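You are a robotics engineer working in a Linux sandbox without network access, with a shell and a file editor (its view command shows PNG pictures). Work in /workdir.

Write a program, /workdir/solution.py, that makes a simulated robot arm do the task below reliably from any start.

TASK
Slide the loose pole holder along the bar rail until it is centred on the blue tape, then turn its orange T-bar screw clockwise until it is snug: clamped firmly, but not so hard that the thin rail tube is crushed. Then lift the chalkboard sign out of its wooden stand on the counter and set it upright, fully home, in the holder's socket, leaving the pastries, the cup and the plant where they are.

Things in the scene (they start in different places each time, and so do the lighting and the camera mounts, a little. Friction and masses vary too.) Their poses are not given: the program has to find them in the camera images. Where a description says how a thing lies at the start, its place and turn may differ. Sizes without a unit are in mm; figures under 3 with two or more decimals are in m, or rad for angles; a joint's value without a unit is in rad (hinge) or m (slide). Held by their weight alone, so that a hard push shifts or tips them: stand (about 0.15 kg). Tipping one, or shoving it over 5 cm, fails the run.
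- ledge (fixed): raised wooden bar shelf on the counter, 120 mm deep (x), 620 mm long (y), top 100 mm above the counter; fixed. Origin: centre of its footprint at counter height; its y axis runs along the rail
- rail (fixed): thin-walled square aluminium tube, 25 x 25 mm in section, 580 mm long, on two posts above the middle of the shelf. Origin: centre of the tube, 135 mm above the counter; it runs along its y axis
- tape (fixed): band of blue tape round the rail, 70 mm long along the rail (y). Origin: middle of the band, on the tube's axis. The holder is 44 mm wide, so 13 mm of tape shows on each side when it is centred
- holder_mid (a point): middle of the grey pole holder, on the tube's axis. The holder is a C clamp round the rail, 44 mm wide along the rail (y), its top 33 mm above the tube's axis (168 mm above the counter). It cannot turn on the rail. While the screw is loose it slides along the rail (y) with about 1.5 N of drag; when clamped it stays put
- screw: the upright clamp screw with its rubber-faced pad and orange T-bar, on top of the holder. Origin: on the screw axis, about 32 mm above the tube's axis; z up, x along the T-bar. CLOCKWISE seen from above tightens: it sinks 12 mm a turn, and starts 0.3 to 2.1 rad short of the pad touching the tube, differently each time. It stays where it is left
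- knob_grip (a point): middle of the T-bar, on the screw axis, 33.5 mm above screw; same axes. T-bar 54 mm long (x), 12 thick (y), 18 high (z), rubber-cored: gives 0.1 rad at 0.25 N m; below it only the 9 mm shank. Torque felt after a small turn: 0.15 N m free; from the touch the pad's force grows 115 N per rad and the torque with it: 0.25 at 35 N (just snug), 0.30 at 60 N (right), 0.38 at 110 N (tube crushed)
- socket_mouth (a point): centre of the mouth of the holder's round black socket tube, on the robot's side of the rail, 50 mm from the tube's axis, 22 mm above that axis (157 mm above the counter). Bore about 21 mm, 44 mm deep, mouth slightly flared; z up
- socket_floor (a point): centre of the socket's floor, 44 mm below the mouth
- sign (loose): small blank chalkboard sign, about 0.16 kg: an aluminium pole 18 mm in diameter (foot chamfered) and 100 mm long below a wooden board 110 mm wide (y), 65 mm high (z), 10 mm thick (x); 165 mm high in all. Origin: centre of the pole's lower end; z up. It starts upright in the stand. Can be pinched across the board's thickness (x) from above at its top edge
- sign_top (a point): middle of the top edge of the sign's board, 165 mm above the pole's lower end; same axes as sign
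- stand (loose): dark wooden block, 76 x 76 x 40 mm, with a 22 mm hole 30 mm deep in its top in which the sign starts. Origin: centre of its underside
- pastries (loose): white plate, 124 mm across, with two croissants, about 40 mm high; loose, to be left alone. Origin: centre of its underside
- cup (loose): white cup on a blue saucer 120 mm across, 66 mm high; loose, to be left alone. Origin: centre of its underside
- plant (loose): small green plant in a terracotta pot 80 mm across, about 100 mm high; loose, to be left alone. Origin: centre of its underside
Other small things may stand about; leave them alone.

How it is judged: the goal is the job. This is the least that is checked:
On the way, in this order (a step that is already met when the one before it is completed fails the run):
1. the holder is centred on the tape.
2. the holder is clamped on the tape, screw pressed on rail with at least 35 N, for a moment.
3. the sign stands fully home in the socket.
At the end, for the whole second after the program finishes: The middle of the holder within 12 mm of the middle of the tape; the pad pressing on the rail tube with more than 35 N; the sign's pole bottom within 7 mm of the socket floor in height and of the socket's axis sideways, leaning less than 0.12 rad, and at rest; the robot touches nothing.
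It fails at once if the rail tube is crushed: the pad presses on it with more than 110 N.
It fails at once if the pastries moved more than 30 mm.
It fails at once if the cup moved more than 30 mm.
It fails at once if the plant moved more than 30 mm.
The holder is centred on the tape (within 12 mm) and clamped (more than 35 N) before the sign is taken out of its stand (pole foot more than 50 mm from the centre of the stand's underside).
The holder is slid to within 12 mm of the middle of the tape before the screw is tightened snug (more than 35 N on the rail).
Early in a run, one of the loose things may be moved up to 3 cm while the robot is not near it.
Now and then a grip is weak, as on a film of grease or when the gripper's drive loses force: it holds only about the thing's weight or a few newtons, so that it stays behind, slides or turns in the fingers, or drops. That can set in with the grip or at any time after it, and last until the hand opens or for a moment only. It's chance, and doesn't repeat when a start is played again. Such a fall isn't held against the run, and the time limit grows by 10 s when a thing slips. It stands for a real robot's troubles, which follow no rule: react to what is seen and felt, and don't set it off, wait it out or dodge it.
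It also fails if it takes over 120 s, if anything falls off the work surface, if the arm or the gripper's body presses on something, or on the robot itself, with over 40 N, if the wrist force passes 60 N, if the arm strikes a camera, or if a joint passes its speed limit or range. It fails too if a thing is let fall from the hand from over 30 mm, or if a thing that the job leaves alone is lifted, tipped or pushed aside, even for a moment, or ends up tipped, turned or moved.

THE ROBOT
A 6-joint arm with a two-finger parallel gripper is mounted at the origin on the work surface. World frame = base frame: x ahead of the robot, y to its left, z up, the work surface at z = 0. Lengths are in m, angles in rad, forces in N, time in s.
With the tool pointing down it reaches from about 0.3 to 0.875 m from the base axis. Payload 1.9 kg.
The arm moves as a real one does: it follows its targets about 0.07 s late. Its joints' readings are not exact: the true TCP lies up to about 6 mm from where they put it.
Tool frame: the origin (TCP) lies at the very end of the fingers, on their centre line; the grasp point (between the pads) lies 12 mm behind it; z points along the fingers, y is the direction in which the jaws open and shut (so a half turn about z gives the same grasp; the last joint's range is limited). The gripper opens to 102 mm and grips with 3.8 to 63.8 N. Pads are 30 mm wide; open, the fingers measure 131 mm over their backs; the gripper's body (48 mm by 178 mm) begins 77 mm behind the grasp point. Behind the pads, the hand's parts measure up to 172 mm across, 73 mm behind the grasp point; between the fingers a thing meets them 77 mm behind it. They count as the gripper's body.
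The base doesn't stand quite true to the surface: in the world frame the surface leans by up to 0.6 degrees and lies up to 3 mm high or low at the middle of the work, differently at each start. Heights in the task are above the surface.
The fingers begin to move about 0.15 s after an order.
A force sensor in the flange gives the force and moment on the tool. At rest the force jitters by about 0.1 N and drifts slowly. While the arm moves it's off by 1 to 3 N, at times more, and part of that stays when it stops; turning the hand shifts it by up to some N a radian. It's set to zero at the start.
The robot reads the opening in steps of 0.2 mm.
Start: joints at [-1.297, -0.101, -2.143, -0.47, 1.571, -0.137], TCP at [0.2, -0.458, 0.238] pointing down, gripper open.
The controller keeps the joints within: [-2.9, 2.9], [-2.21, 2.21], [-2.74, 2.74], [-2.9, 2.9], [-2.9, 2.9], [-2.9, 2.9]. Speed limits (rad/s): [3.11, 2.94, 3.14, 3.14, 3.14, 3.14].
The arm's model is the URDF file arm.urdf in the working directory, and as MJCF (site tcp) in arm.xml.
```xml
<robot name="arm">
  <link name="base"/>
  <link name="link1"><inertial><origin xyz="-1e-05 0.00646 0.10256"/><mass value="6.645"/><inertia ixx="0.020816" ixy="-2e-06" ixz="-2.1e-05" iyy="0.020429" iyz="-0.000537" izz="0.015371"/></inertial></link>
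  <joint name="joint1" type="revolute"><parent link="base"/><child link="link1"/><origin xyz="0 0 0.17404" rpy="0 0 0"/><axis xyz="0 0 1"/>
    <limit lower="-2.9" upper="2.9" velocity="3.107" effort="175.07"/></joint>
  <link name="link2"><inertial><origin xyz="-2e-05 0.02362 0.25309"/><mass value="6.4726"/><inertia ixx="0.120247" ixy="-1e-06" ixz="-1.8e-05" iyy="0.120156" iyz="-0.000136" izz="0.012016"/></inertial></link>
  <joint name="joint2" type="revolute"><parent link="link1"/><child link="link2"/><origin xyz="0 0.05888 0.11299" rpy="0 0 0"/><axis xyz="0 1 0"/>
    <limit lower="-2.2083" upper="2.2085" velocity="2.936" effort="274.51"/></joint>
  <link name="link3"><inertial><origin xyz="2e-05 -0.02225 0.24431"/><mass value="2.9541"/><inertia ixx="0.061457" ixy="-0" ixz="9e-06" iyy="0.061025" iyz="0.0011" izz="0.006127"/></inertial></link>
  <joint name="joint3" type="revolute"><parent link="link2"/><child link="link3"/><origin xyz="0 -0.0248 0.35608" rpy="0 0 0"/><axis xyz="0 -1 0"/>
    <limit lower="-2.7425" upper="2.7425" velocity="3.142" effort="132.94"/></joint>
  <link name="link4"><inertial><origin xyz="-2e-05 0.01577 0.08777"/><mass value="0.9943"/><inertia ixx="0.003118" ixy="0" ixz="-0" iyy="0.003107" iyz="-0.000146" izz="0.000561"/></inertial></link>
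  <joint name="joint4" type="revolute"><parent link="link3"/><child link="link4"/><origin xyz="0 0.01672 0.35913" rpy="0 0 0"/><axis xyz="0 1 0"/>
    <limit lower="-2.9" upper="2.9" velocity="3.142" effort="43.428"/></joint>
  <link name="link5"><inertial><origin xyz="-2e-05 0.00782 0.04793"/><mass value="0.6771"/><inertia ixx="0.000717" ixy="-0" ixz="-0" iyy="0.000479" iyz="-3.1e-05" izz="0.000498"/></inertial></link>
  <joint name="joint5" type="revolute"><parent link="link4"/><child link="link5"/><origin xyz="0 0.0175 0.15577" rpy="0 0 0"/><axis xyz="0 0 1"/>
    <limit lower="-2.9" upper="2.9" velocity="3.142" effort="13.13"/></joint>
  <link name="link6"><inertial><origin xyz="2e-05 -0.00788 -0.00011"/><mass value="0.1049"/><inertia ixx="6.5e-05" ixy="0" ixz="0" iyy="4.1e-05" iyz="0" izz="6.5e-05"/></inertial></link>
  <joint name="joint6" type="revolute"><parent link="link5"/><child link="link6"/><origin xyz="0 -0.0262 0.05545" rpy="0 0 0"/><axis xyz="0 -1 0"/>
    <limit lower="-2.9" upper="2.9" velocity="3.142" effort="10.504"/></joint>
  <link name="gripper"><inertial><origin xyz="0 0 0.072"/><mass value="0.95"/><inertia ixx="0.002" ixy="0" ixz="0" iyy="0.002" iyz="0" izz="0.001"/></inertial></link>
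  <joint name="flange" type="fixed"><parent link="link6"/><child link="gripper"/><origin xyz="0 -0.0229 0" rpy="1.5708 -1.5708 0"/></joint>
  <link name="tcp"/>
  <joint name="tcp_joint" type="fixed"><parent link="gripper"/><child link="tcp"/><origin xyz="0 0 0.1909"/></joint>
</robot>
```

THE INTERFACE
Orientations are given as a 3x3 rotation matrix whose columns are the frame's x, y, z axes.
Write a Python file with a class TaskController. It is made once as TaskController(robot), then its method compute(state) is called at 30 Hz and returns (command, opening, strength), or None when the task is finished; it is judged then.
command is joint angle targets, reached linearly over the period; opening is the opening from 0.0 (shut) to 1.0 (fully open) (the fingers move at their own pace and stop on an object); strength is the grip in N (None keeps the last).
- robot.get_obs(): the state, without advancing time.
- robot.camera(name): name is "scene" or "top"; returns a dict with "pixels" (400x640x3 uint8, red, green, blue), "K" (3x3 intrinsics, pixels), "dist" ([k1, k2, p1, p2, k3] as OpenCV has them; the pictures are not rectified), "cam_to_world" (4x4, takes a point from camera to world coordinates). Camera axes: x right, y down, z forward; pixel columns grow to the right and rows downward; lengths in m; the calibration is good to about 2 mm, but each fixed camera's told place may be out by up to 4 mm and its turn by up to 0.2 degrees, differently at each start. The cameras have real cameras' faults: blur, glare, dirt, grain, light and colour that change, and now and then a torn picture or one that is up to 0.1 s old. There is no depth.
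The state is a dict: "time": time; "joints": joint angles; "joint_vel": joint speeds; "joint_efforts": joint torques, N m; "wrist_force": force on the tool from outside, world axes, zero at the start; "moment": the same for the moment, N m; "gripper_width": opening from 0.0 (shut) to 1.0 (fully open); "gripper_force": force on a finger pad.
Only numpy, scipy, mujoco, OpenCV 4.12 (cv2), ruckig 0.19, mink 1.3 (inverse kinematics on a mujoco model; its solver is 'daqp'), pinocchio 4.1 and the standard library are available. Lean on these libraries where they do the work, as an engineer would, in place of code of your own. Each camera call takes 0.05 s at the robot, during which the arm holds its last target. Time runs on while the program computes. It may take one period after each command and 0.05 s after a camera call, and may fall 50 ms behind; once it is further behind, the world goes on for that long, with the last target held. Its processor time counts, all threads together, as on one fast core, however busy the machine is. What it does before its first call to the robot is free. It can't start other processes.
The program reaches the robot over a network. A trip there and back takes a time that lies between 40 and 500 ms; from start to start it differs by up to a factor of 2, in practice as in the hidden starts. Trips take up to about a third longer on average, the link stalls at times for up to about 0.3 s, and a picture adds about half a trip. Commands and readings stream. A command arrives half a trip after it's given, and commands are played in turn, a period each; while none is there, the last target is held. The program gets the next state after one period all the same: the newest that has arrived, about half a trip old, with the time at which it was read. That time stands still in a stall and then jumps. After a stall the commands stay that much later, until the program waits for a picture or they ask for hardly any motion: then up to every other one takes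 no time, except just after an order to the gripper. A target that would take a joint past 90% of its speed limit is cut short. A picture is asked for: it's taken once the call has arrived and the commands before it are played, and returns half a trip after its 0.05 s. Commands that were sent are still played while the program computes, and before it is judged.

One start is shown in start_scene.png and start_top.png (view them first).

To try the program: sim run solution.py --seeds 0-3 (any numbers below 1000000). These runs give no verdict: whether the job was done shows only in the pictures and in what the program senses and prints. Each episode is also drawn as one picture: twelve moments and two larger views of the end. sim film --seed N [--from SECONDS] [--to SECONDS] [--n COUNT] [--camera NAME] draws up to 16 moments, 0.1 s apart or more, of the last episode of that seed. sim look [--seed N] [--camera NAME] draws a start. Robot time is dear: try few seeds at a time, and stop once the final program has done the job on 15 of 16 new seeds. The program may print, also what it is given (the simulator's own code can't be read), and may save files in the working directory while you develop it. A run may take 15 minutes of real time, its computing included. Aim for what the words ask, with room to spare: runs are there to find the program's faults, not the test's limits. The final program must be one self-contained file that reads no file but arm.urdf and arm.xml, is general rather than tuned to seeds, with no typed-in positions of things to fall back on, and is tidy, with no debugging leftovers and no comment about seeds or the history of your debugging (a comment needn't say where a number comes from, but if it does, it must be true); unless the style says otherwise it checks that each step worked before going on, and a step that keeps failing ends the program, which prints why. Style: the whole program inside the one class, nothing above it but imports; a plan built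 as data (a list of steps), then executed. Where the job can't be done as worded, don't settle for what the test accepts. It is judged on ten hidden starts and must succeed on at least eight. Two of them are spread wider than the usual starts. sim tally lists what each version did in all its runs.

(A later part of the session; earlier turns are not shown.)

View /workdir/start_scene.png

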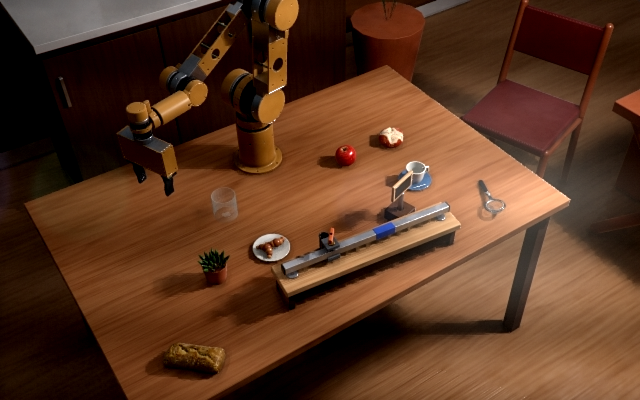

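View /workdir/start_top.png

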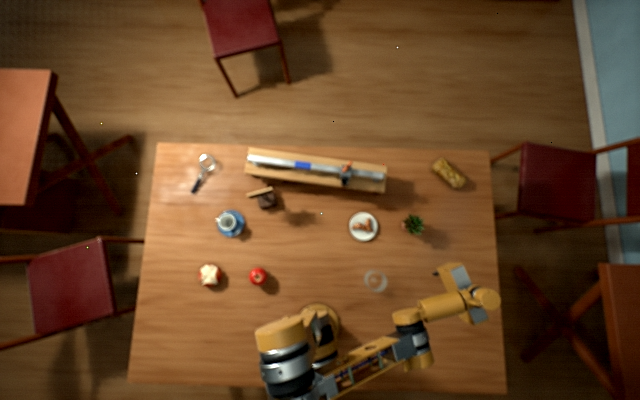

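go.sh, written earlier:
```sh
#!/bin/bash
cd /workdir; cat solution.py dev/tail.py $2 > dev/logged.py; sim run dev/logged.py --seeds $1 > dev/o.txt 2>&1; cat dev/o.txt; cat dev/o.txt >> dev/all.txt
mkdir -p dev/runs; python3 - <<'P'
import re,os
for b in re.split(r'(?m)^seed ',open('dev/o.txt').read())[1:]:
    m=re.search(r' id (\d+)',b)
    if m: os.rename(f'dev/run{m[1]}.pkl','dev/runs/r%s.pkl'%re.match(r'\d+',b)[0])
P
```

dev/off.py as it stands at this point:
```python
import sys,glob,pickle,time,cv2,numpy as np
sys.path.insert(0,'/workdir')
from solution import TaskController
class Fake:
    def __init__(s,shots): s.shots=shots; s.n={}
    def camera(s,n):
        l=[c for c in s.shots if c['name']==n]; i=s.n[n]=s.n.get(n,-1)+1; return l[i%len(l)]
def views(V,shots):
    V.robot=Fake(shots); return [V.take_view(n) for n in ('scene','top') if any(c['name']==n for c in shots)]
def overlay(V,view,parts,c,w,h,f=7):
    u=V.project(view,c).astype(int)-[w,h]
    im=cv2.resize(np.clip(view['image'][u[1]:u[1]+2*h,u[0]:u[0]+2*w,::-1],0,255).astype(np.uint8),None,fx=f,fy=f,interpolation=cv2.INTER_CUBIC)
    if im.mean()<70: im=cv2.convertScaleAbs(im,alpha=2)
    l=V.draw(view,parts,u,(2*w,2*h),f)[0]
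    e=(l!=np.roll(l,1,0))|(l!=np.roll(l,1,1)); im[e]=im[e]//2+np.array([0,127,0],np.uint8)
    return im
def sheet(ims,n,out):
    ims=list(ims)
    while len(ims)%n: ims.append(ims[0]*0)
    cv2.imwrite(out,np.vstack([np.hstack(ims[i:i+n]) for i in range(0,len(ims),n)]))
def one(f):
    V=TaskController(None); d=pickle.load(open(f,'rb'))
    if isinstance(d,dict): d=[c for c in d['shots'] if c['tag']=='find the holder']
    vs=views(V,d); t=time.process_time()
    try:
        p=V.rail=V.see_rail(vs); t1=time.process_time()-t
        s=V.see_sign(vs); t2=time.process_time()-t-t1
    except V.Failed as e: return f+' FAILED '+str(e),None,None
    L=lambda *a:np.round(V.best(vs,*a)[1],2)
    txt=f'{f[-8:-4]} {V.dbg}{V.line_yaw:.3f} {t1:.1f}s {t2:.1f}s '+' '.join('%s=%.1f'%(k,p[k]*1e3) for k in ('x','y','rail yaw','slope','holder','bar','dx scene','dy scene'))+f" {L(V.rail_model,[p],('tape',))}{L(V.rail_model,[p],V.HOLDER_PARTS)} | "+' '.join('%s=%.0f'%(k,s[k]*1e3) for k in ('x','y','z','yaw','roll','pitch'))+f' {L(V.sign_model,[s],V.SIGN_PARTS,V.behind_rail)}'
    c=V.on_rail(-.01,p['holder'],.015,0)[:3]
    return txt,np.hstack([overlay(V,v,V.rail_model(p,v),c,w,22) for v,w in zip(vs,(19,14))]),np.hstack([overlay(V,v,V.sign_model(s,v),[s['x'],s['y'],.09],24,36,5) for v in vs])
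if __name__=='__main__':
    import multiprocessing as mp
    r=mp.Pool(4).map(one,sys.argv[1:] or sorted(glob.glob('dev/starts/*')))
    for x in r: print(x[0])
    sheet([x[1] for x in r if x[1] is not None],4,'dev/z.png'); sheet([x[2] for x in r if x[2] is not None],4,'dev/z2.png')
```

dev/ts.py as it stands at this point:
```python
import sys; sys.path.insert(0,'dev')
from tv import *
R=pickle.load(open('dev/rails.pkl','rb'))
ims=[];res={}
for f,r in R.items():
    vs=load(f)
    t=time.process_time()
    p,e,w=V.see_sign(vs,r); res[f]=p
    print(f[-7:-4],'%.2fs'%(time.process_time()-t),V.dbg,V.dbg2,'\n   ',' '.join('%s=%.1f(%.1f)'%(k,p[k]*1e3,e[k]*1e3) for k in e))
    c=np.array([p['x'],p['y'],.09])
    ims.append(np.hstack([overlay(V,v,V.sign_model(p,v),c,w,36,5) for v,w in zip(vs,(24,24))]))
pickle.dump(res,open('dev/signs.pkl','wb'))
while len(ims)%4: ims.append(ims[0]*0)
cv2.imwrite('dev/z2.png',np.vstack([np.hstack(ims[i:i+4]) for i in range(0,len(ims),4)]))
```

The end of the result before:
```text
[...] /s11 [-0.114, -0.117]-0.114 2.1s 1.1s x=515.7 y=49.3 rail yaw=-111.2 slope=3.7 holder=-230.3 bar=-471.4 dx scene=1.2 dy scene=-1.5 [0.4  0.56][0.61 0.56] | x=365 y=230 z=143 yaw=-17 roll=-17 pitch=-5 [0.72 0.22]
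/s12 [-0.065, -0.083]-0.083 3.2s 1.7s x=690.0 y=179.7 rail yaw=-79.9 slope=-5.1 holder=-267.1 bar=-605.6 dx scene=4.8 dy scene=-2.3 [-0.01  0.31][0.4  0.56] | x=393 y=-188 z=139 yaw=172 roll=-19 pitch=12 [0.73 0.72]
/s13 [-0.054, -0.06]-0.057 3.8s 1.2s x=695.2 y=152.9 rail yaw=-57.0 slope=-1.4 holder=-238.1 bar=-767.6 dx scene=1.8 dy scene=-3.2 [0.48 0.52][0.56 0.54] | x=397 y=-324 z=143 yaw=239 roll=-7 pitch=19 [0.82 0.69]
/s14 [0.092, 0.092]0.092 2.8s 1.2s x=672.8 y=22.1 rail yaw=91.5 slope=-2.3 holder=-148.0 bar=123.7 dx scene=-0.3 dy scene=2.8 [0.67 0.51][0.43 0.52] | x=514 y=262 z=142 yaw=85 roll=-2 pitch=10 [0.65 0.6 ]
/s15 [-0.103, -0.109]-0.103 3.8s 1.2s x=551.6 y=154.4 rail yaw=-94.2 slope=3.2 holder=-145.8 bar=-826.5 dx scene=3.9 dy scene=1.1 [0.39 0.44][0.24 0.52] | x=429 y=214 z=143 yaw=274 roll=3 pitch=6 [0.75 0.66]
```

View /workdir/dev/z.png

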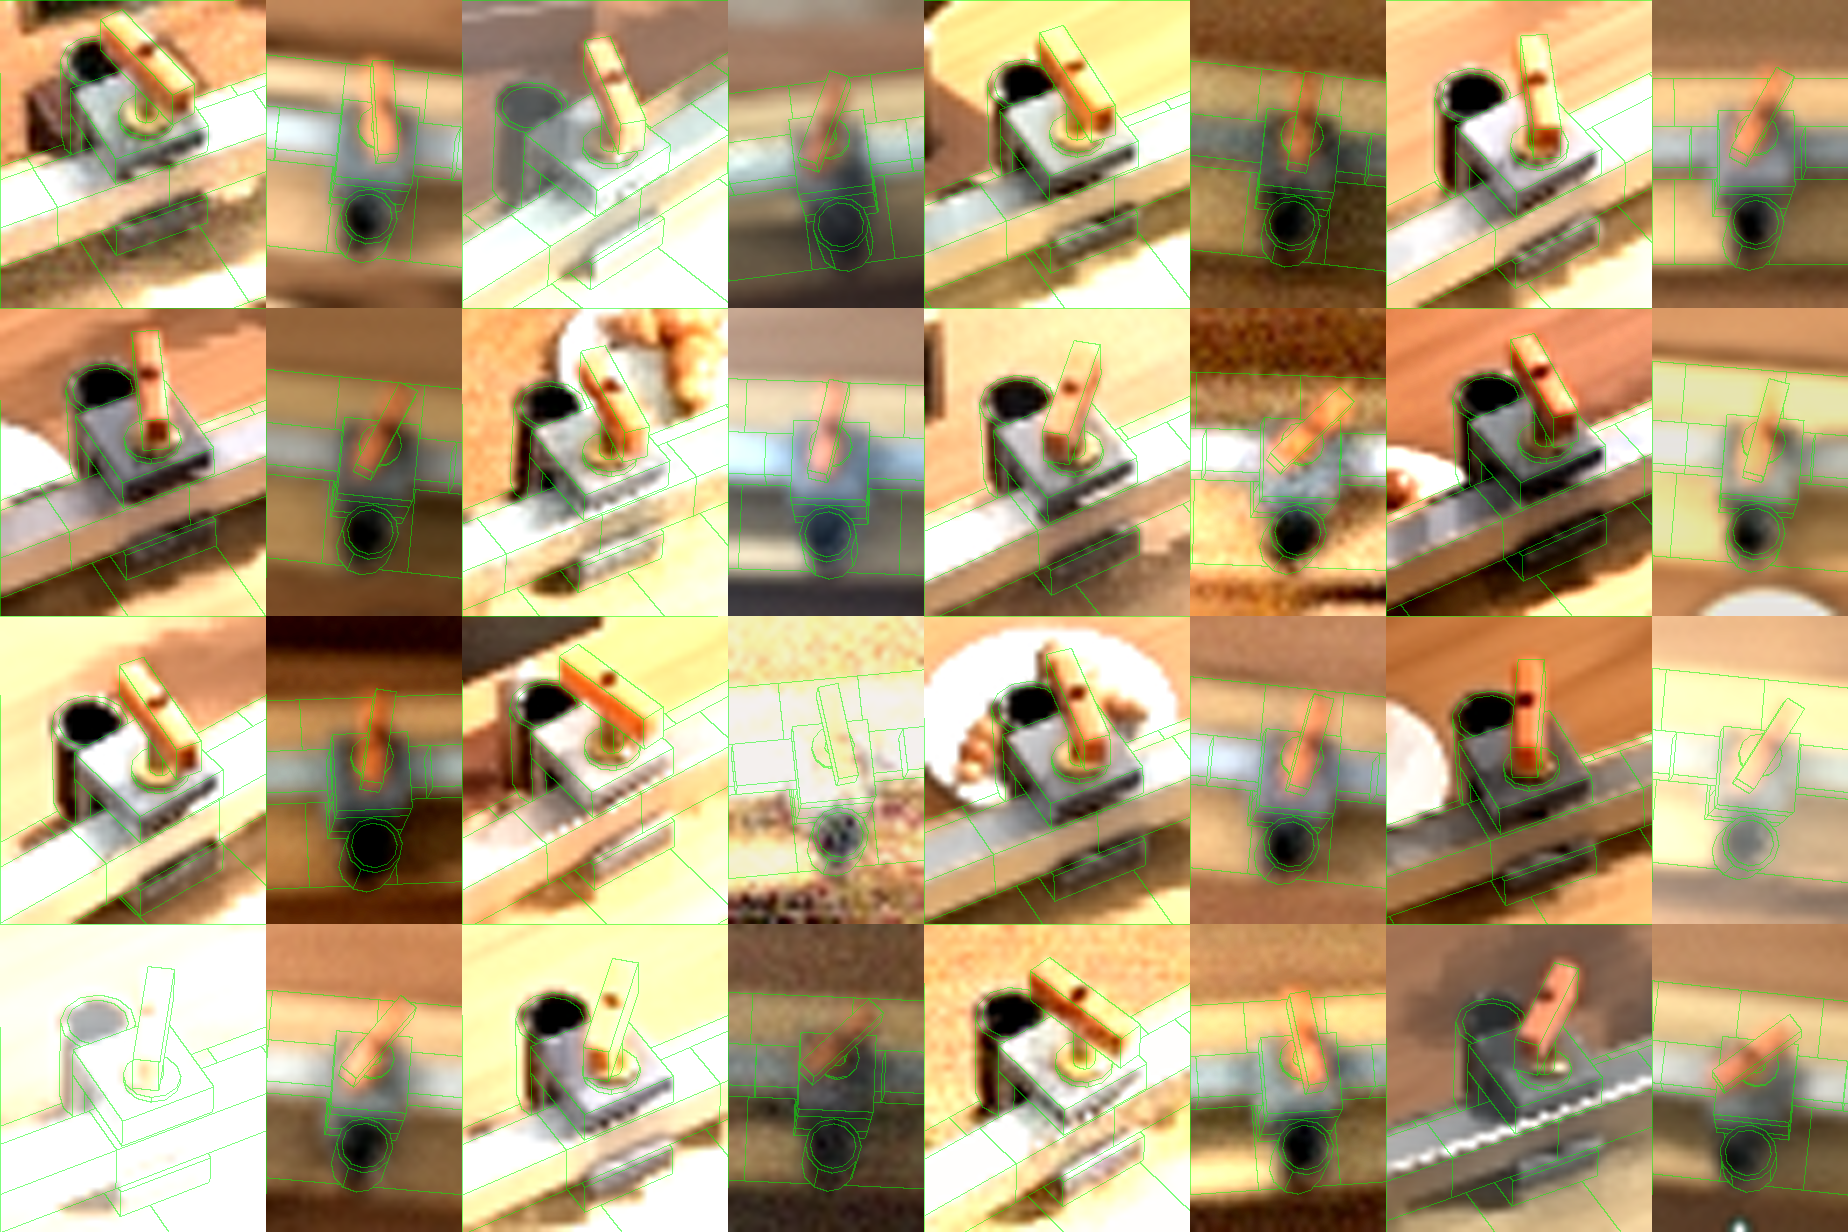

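```bash
cd /workdir; sed -i "/self.dbg = getattr/d; /self.line_yaw/d" solution.py; sed -i "s/{V.dbg}{V.line_yaw:.3f} //" dev/off.py; dev/go.sh 0-3
```

```text
seed 0: ran (66.28 s, 2.94 s of it while the program computed)
  peaks (forces smoothed over 0.04 s; joint_speed as a share of its limit): {'wrist_N': 22.97, 'joint_speed': 0.69}
  printed:
      2.8 find the holder: L0.47/0.71 L0.49/0.64 x=666.6 y=24.7 rail yaw=-120.7 holder=-147.3 bar=149.6
     10.8 slide the holder: w=43.9 g=5.0 Mz=0.06 
     15.5 check the slide: L0.50/0.60 holder=7.2 bar=184.5 dx scene=-13.0 dy scene=12.5 dx top=5.2 dy top=2.2
     20.2 feel the rail: w=30.0 g=4.0 Mz=0.05 holder=7.2 bar=184.5 dx scene=-15.9 dy scene=12.8 dx top=2.3 dy top=2.6
     25.9 grip the T-bar: w=12.0 g=4.0 Mz=0.03 
     34.9 tighten the screw:  T=0.337 turned=2.17
     39.5 check the clamp: L0.44/0.60 holder=0.5 bar=-1839.3 dx scene=-16.2 dy scene=12.9 dx top=2.9 dy top=1.9
     39.5 find the sign: L0.54/0.68 L0.03/-0.04 L0.34/0.47 L0.26/0.43 L0.06/0.08 L-0.08/0.07 L0.59/0.72 x=540.0 y=-62.7 z=140.5 yaw=-291.9 roll=-4.8 pitch=2.6
     47.8 lift the sign: w=9.9 g=13.9 Mz=-0.00 weight=2.36
     49.0 carry the sign: L0.33 slide=0.0 rise=6.0 roll=0.0
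     59.6 seat the sign:  depth=44.7
     64.6 check the sign:  
    Done: the holder is clamped on the tape and the sign stands in its socket
    id 1875663
seed 1: ran (74.67 s, 2.88 s of it while the program computed)
  peaks (forces smoothed over 0.04 s; joint_speed as a share of its limit): {'wrist_N': 40.67, 'joint_speed': 0.72}
  printed:
      2.1 find the holder: L0.65/0.70 L0.17/0.51 x=659.6 y=238.6 rail yaw=119.5 holder=-154.5 bar=-471.1
     10.5 slide the holder: w=44.4 g=5.0 Mz=-0.08 
     14.9 check the slide: L0.40/0.57 holder=9.4 bar=-466.5 dx scene=0.8 dy scene=0.4 dx top=-1.2 dy top=9.7
    Could not check the slide: it is 9 mm off the tape's middle; trying again
     20.6 slide the holder: w=44.4 g=5.0 Mz=-0.11 
     25.0 check the slide: L0.44/0.58 holder=0.6 bar=-452.5 dx scene=1.2 dy scene=-0.4 dx top=-0.5 dy top=8.9
     30.1 feel the rail: w=25.4 g=4.0 Mz=-0.10 holder=0.6 bar=-452.5 dx scene=1.2 dy scene=-0.4 dx top=-0.5 dy top=8.9
     34.8 grip the T-bar: w=12.0 g=4.0 Mz=-0.01 
     40.6 tighten the screw:  T=0.344 turned=1.25
     45.8 check the clamp: L0.44/0.56 holder=-1.4 bar=1557.5 dx scene=1.8 dy scene=-1.7 dx top=1.3 dy top=7.8
     45.8 find the sign: L0.84/0.72 L0.19/0.01 L-0.02/0.23 L0.24/0.04 L0.20/0.16 L0.12/0.32 L0.88/0.72 x=436.2 y=205.7 z=139.8 yaw=-317.9 roll=-6.0 pitch=39.1
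     53.8 lift the sign: w=9.9 g=13.9 Mz=0.00 weight=2.33
     55.3 carry the sign: L0.79 slide=2.8 rise=11.4 roll=5.8
     65.2 seat the sign:  depth=42.1
     68.6 check the sign:  
    Could not check the sign: the hand ran into something; trying again
     73.0 check the sign:  
    Done: the holder is clamped on the tape and the sign stands in its socket
    id 1891302
seed 2: ran (67.16 s, 3.05 s of it while the program computed)
  peaks (forces smoothed over 0.04 s; joint_speed as a share of its limit): {'wrist_N': 25.07, 'joint_speed': 0.82}
  printed:
      2.7 find the holder: L0.42/0.85 L0.52/0.57 x=634.2 y=94.6 rail yaw=-92.3 holder=-155.7 bar=-78.9
     11.3 slide the holder: w=44.1 g=5.0 Mz=-0.09 
     16.0 check the slide: L0.47/0.65 holder=6.0 bar=-31.5 dx scene=-3.3 dy scene=8.9 dx top=1.8 dy top=1.5
     21.1 feel the rail: w=25.7 g=4.0 Mz=-0.08 holder=6.0 bar=-31.5 dx scene=-2.9 dy scene=8.9 dx top=2.2 dy top=1.5
     27.1 grip the T-bar: w=12.5 g=3.9 Mz=0.05 
     35.6 tighten the screw:  T=0.345 turned=2.08
     40.4 check the clamp: L0.38/0.66 holder=0.1 bar=-1965.9 dx scene=-3.4 dy scene=8.6 dx top=2.3 dy top=-0.6
     40.4 find the sign: L0.81/0.68 L0.34/0.46 L-0.01/0.20 L-0.05/0.25 L0.07/0.20 L0.00/0.29 L0.81/0.71 x=475.3 y=-60.4 z=142.4 yaw=338.5 roll=-0.3 pitch=10.2
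     48.5 lift the sign: w=9.9 g=14.0 Mz=0.00 weight=2.41
     50.1 carry the sign: L0.43 slide=0.5 rise=4.6 roll=16.3
     61.0 seat the sign:  depth=43.6
     65.5 check the sign:  
    Done: the holder is clamped on the tape and the sign stands in its socket
    id 1892277
seed 3: ran (60.18 s, 2.31 s of it while the program computed)
  peaks (forces smoothed over 0.04 s; joint_speed as a share of its limit): {'wrist_N': 20.04, 'joint_speed': 0.6}
  printed:
      2.0 find the holder: L0.37/0.77 L0.48/0.58 x=694.3 y=109.2 rail yaw=22.6 holder=-209.6 bar=-516.9
     10.7 slide the holder: w=44.1 g=5.0 Mz=-0.09 
     15.1 check the slide: L0.27/0.64 holder=-1.0 bar=-466.2 dx scene=2.0 dy scene=-3.3 dx top=0.1 dy top=-2.1
     19.7 feel the rail: w=29.6 g=4.0 Mz=-0.05 holder=-1.0 bar=-466.2 dx scene=-0.8 dy scene=-3.3 dx top=-2.7 dy top=-2.2
     24.3 grip the T-bar: w=12.2 g=3.9 Mz=0.06 
     30.7 tighten the screw:  T=0.348 turned=1.55
     35.1 check the clamp: L0.30/0.66 holder=0.7 bar=1303.5 dx scene=-1.6 dy scene=-2.3 dx top=-2.0 dy top=-2.4
     35.1 find the sign: L0.57/0.61 L0.21/0.09 L0.35/0.40 L0.12/0.15 L0.10/0.02 L0.04/0.16 L0.63/0.68 x=492.3 y=233.6 z=138.8 yaw=213.9 roll=-5.3 pitch=-2.7
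     43.1 lift the sign: w=9.9 g=13.9 Mz=0.01 weight=2.02
     44.6 carry the sign: L0.42 slide=2.0 rise=6.5 roll=5.7
     54.4 seat the sign:  depth=45.5
     58.6 check the sign:  
    Done: the holder is clamped on the tape and the sign stands in its socket
    id 1876721
seed 0 drawn, picture: /workdir/pics/film_24_0.png
seed 1 drawn, picture: /workdir/pics/film_24_1.png
seed 2 drawn, picture: /workdir/pics/film_24_2.png
seed 3 drawn, picture: /workdir/pics/film_24_3.png
4 run
```

View /workdir/pics/film_24_1.png

```bash
cd /workdir; python3 dev/plot.py dev/runs/r1.pkl 46 73; cp dev/p.png dev/p1.png; python3 dev/plot.py dev/runs/r0.pkl 20 38
```

View /workdir/dev/p1.png

View /workdir/dev/p.png

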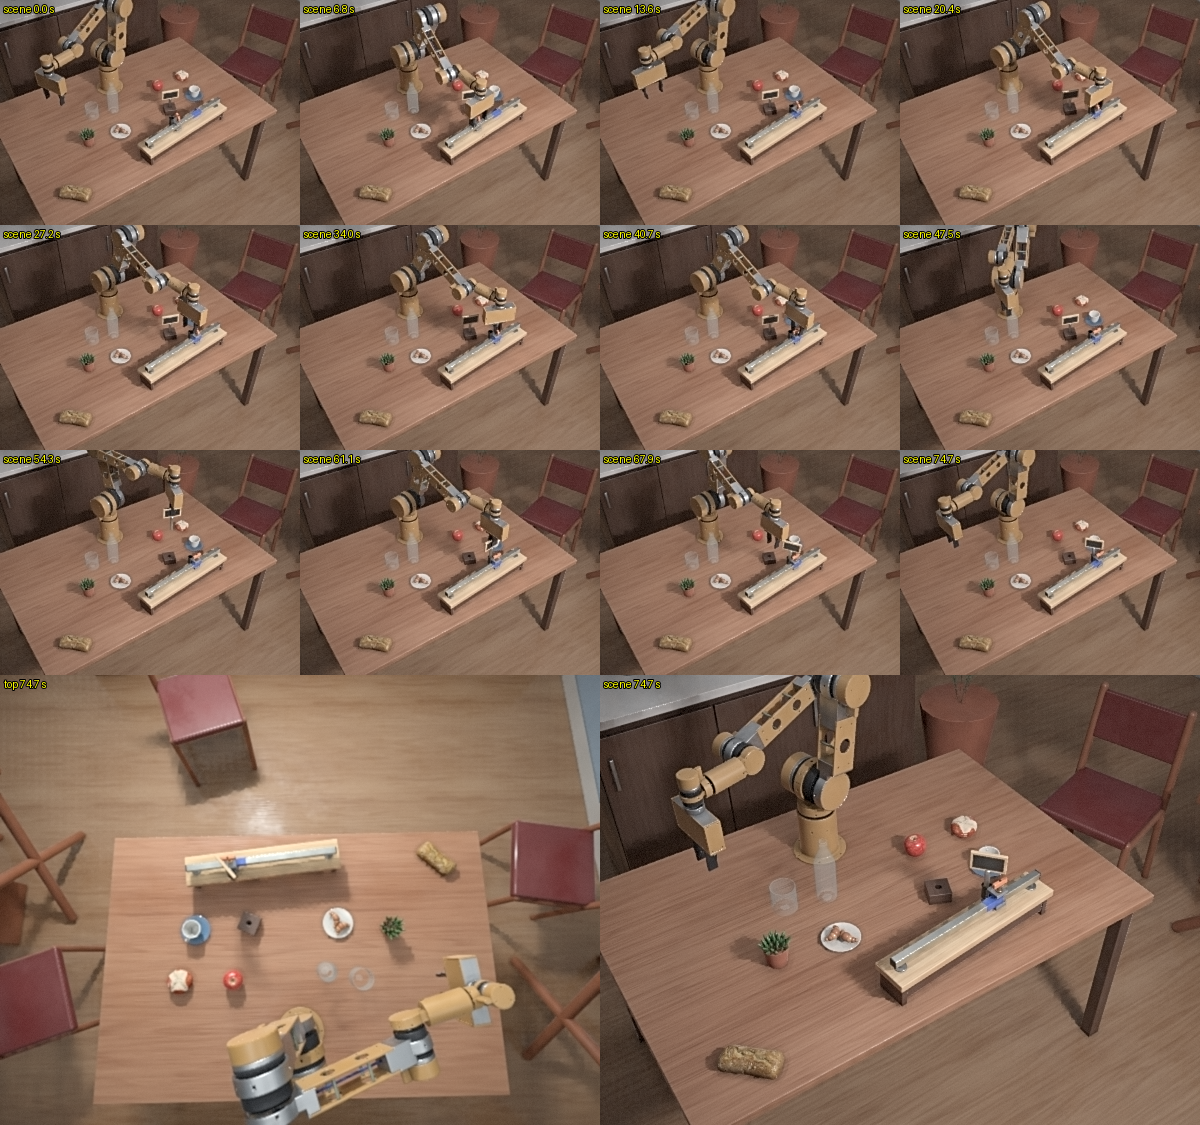

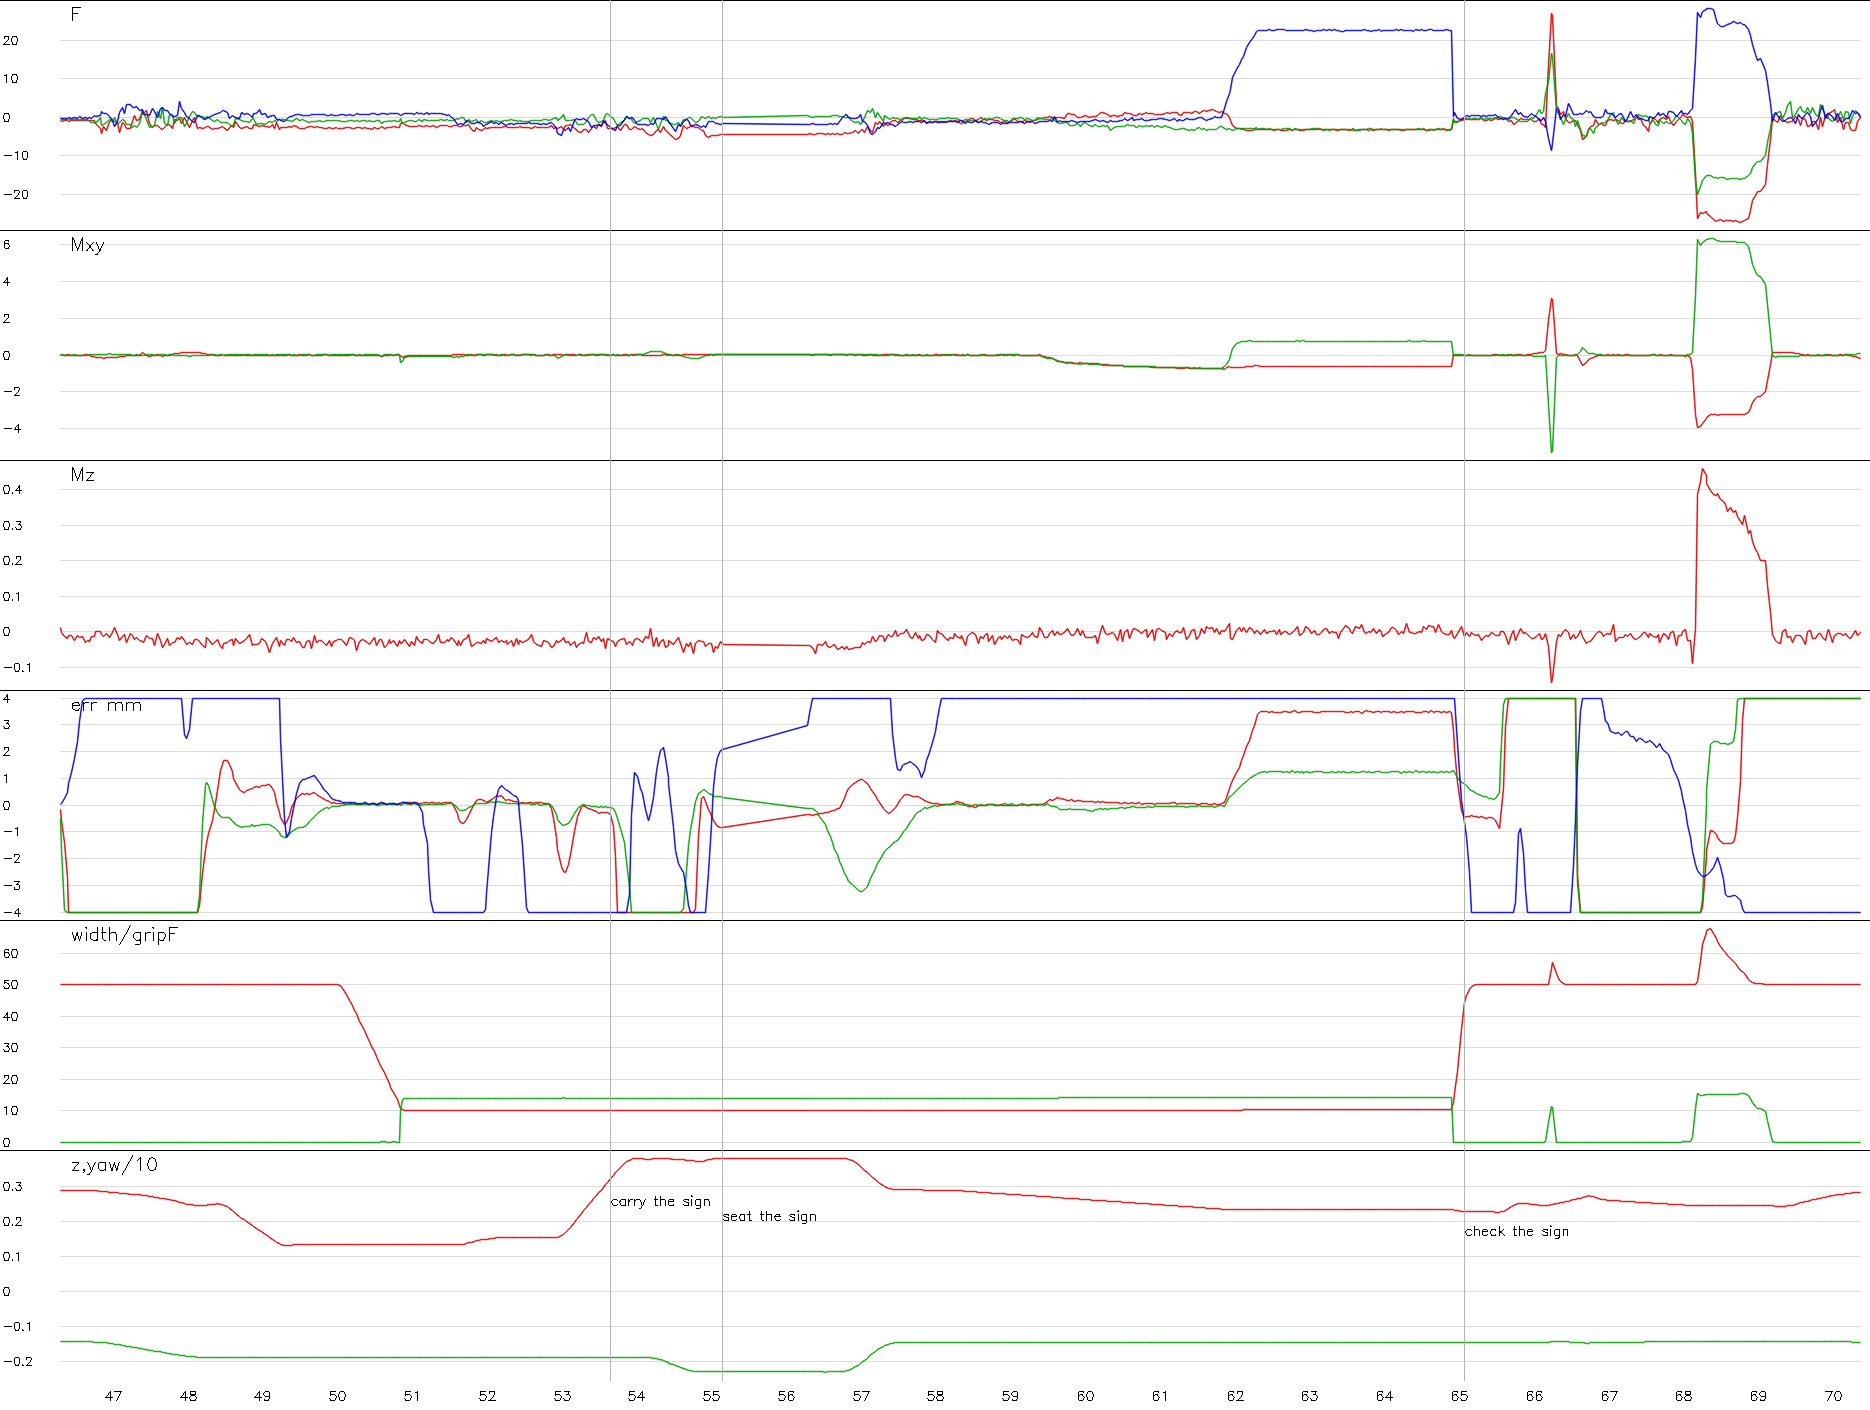

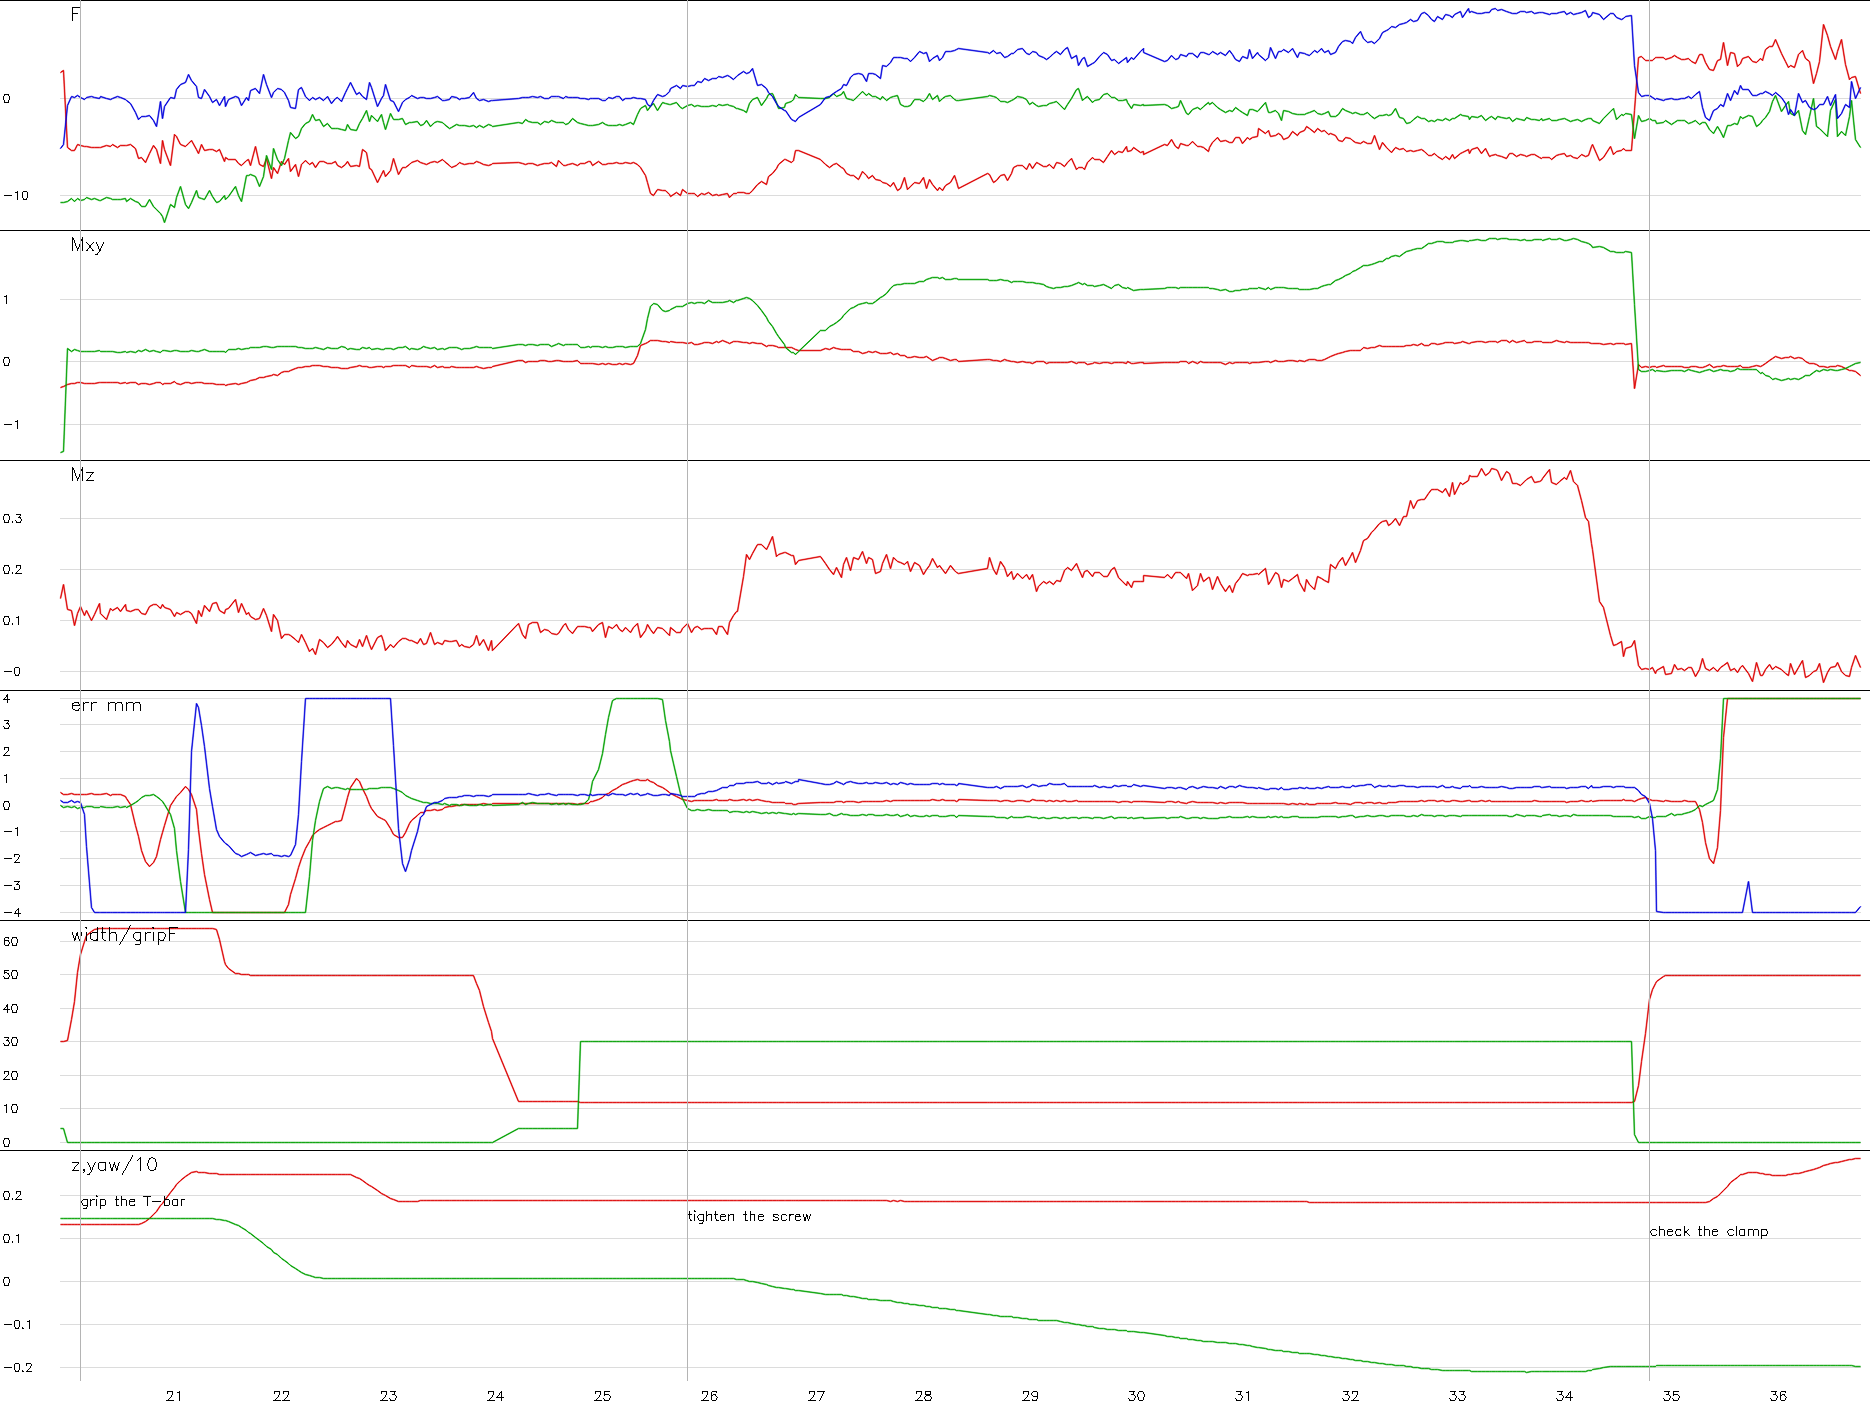

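```bash
cd /workdir; cat > dev/held.py <<'E'
import sys; sys.path.insert(0,'dev')
from off import *
ims=[]
for f in sys.argv[1:]:
    D=pickle.load(open(f,'rb')); V=TaskController(None)
    ev=[e for e in D['events'] if e[0]=='carry the sign']
    if not ev: continue
    V.rail=ev[0][3]; sh=[c for c in D['shots'] if c['tag']=='carry the sign'][:2]
    if not sh: continue
    v=views(V,sh)[0]; hand=sh[0]['pose']; held=ev[0][5]
    parts=V.sign_model(V.held_pose(held,hand),v)+V.hand_model(hand,v)
    ims.append(overlay(V,v,parts,hand[:3]-[0,0,.07],32,48,6))
sheet(ims,5,'dev/z.png')
E
python3 dev/held.py dev/runs/r[0-3].pkl; python3 - <<'E'
import sys; sys.path.insert(0,'dev')
from off import *
V=TaskController(None); v=views(V,pickle.load(open('dev/starts/s04.pkl','rb')))[0]
im=cv2.resize(v['image'][120:250,190:310,::-1].astype(np.uint8),None,fx=7,fy=7,interpolation=cv2.INTER_CUBIC)
r=v['R']@np.linalg.inv(v['K'])@[259,207,1]; p=v['eye']-r*v['eye'][2]/r[2]; print(p)
for z in np.arange(0,.31,.05):
    u=(V.project(v,p+[0,0,z])-[190,120])*7; cv2.putText(im,'- %.2f'%z,tuple(u.astype(int).tolist()),0,.5,(0,255,0))
cv2.imwrite('dev/z2.png',im)
E
```

View /workdir/dev/z.png

View /workdir/dev/z2.png

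```text
[ 0.20431552 -0.10359051  0.        ]
```

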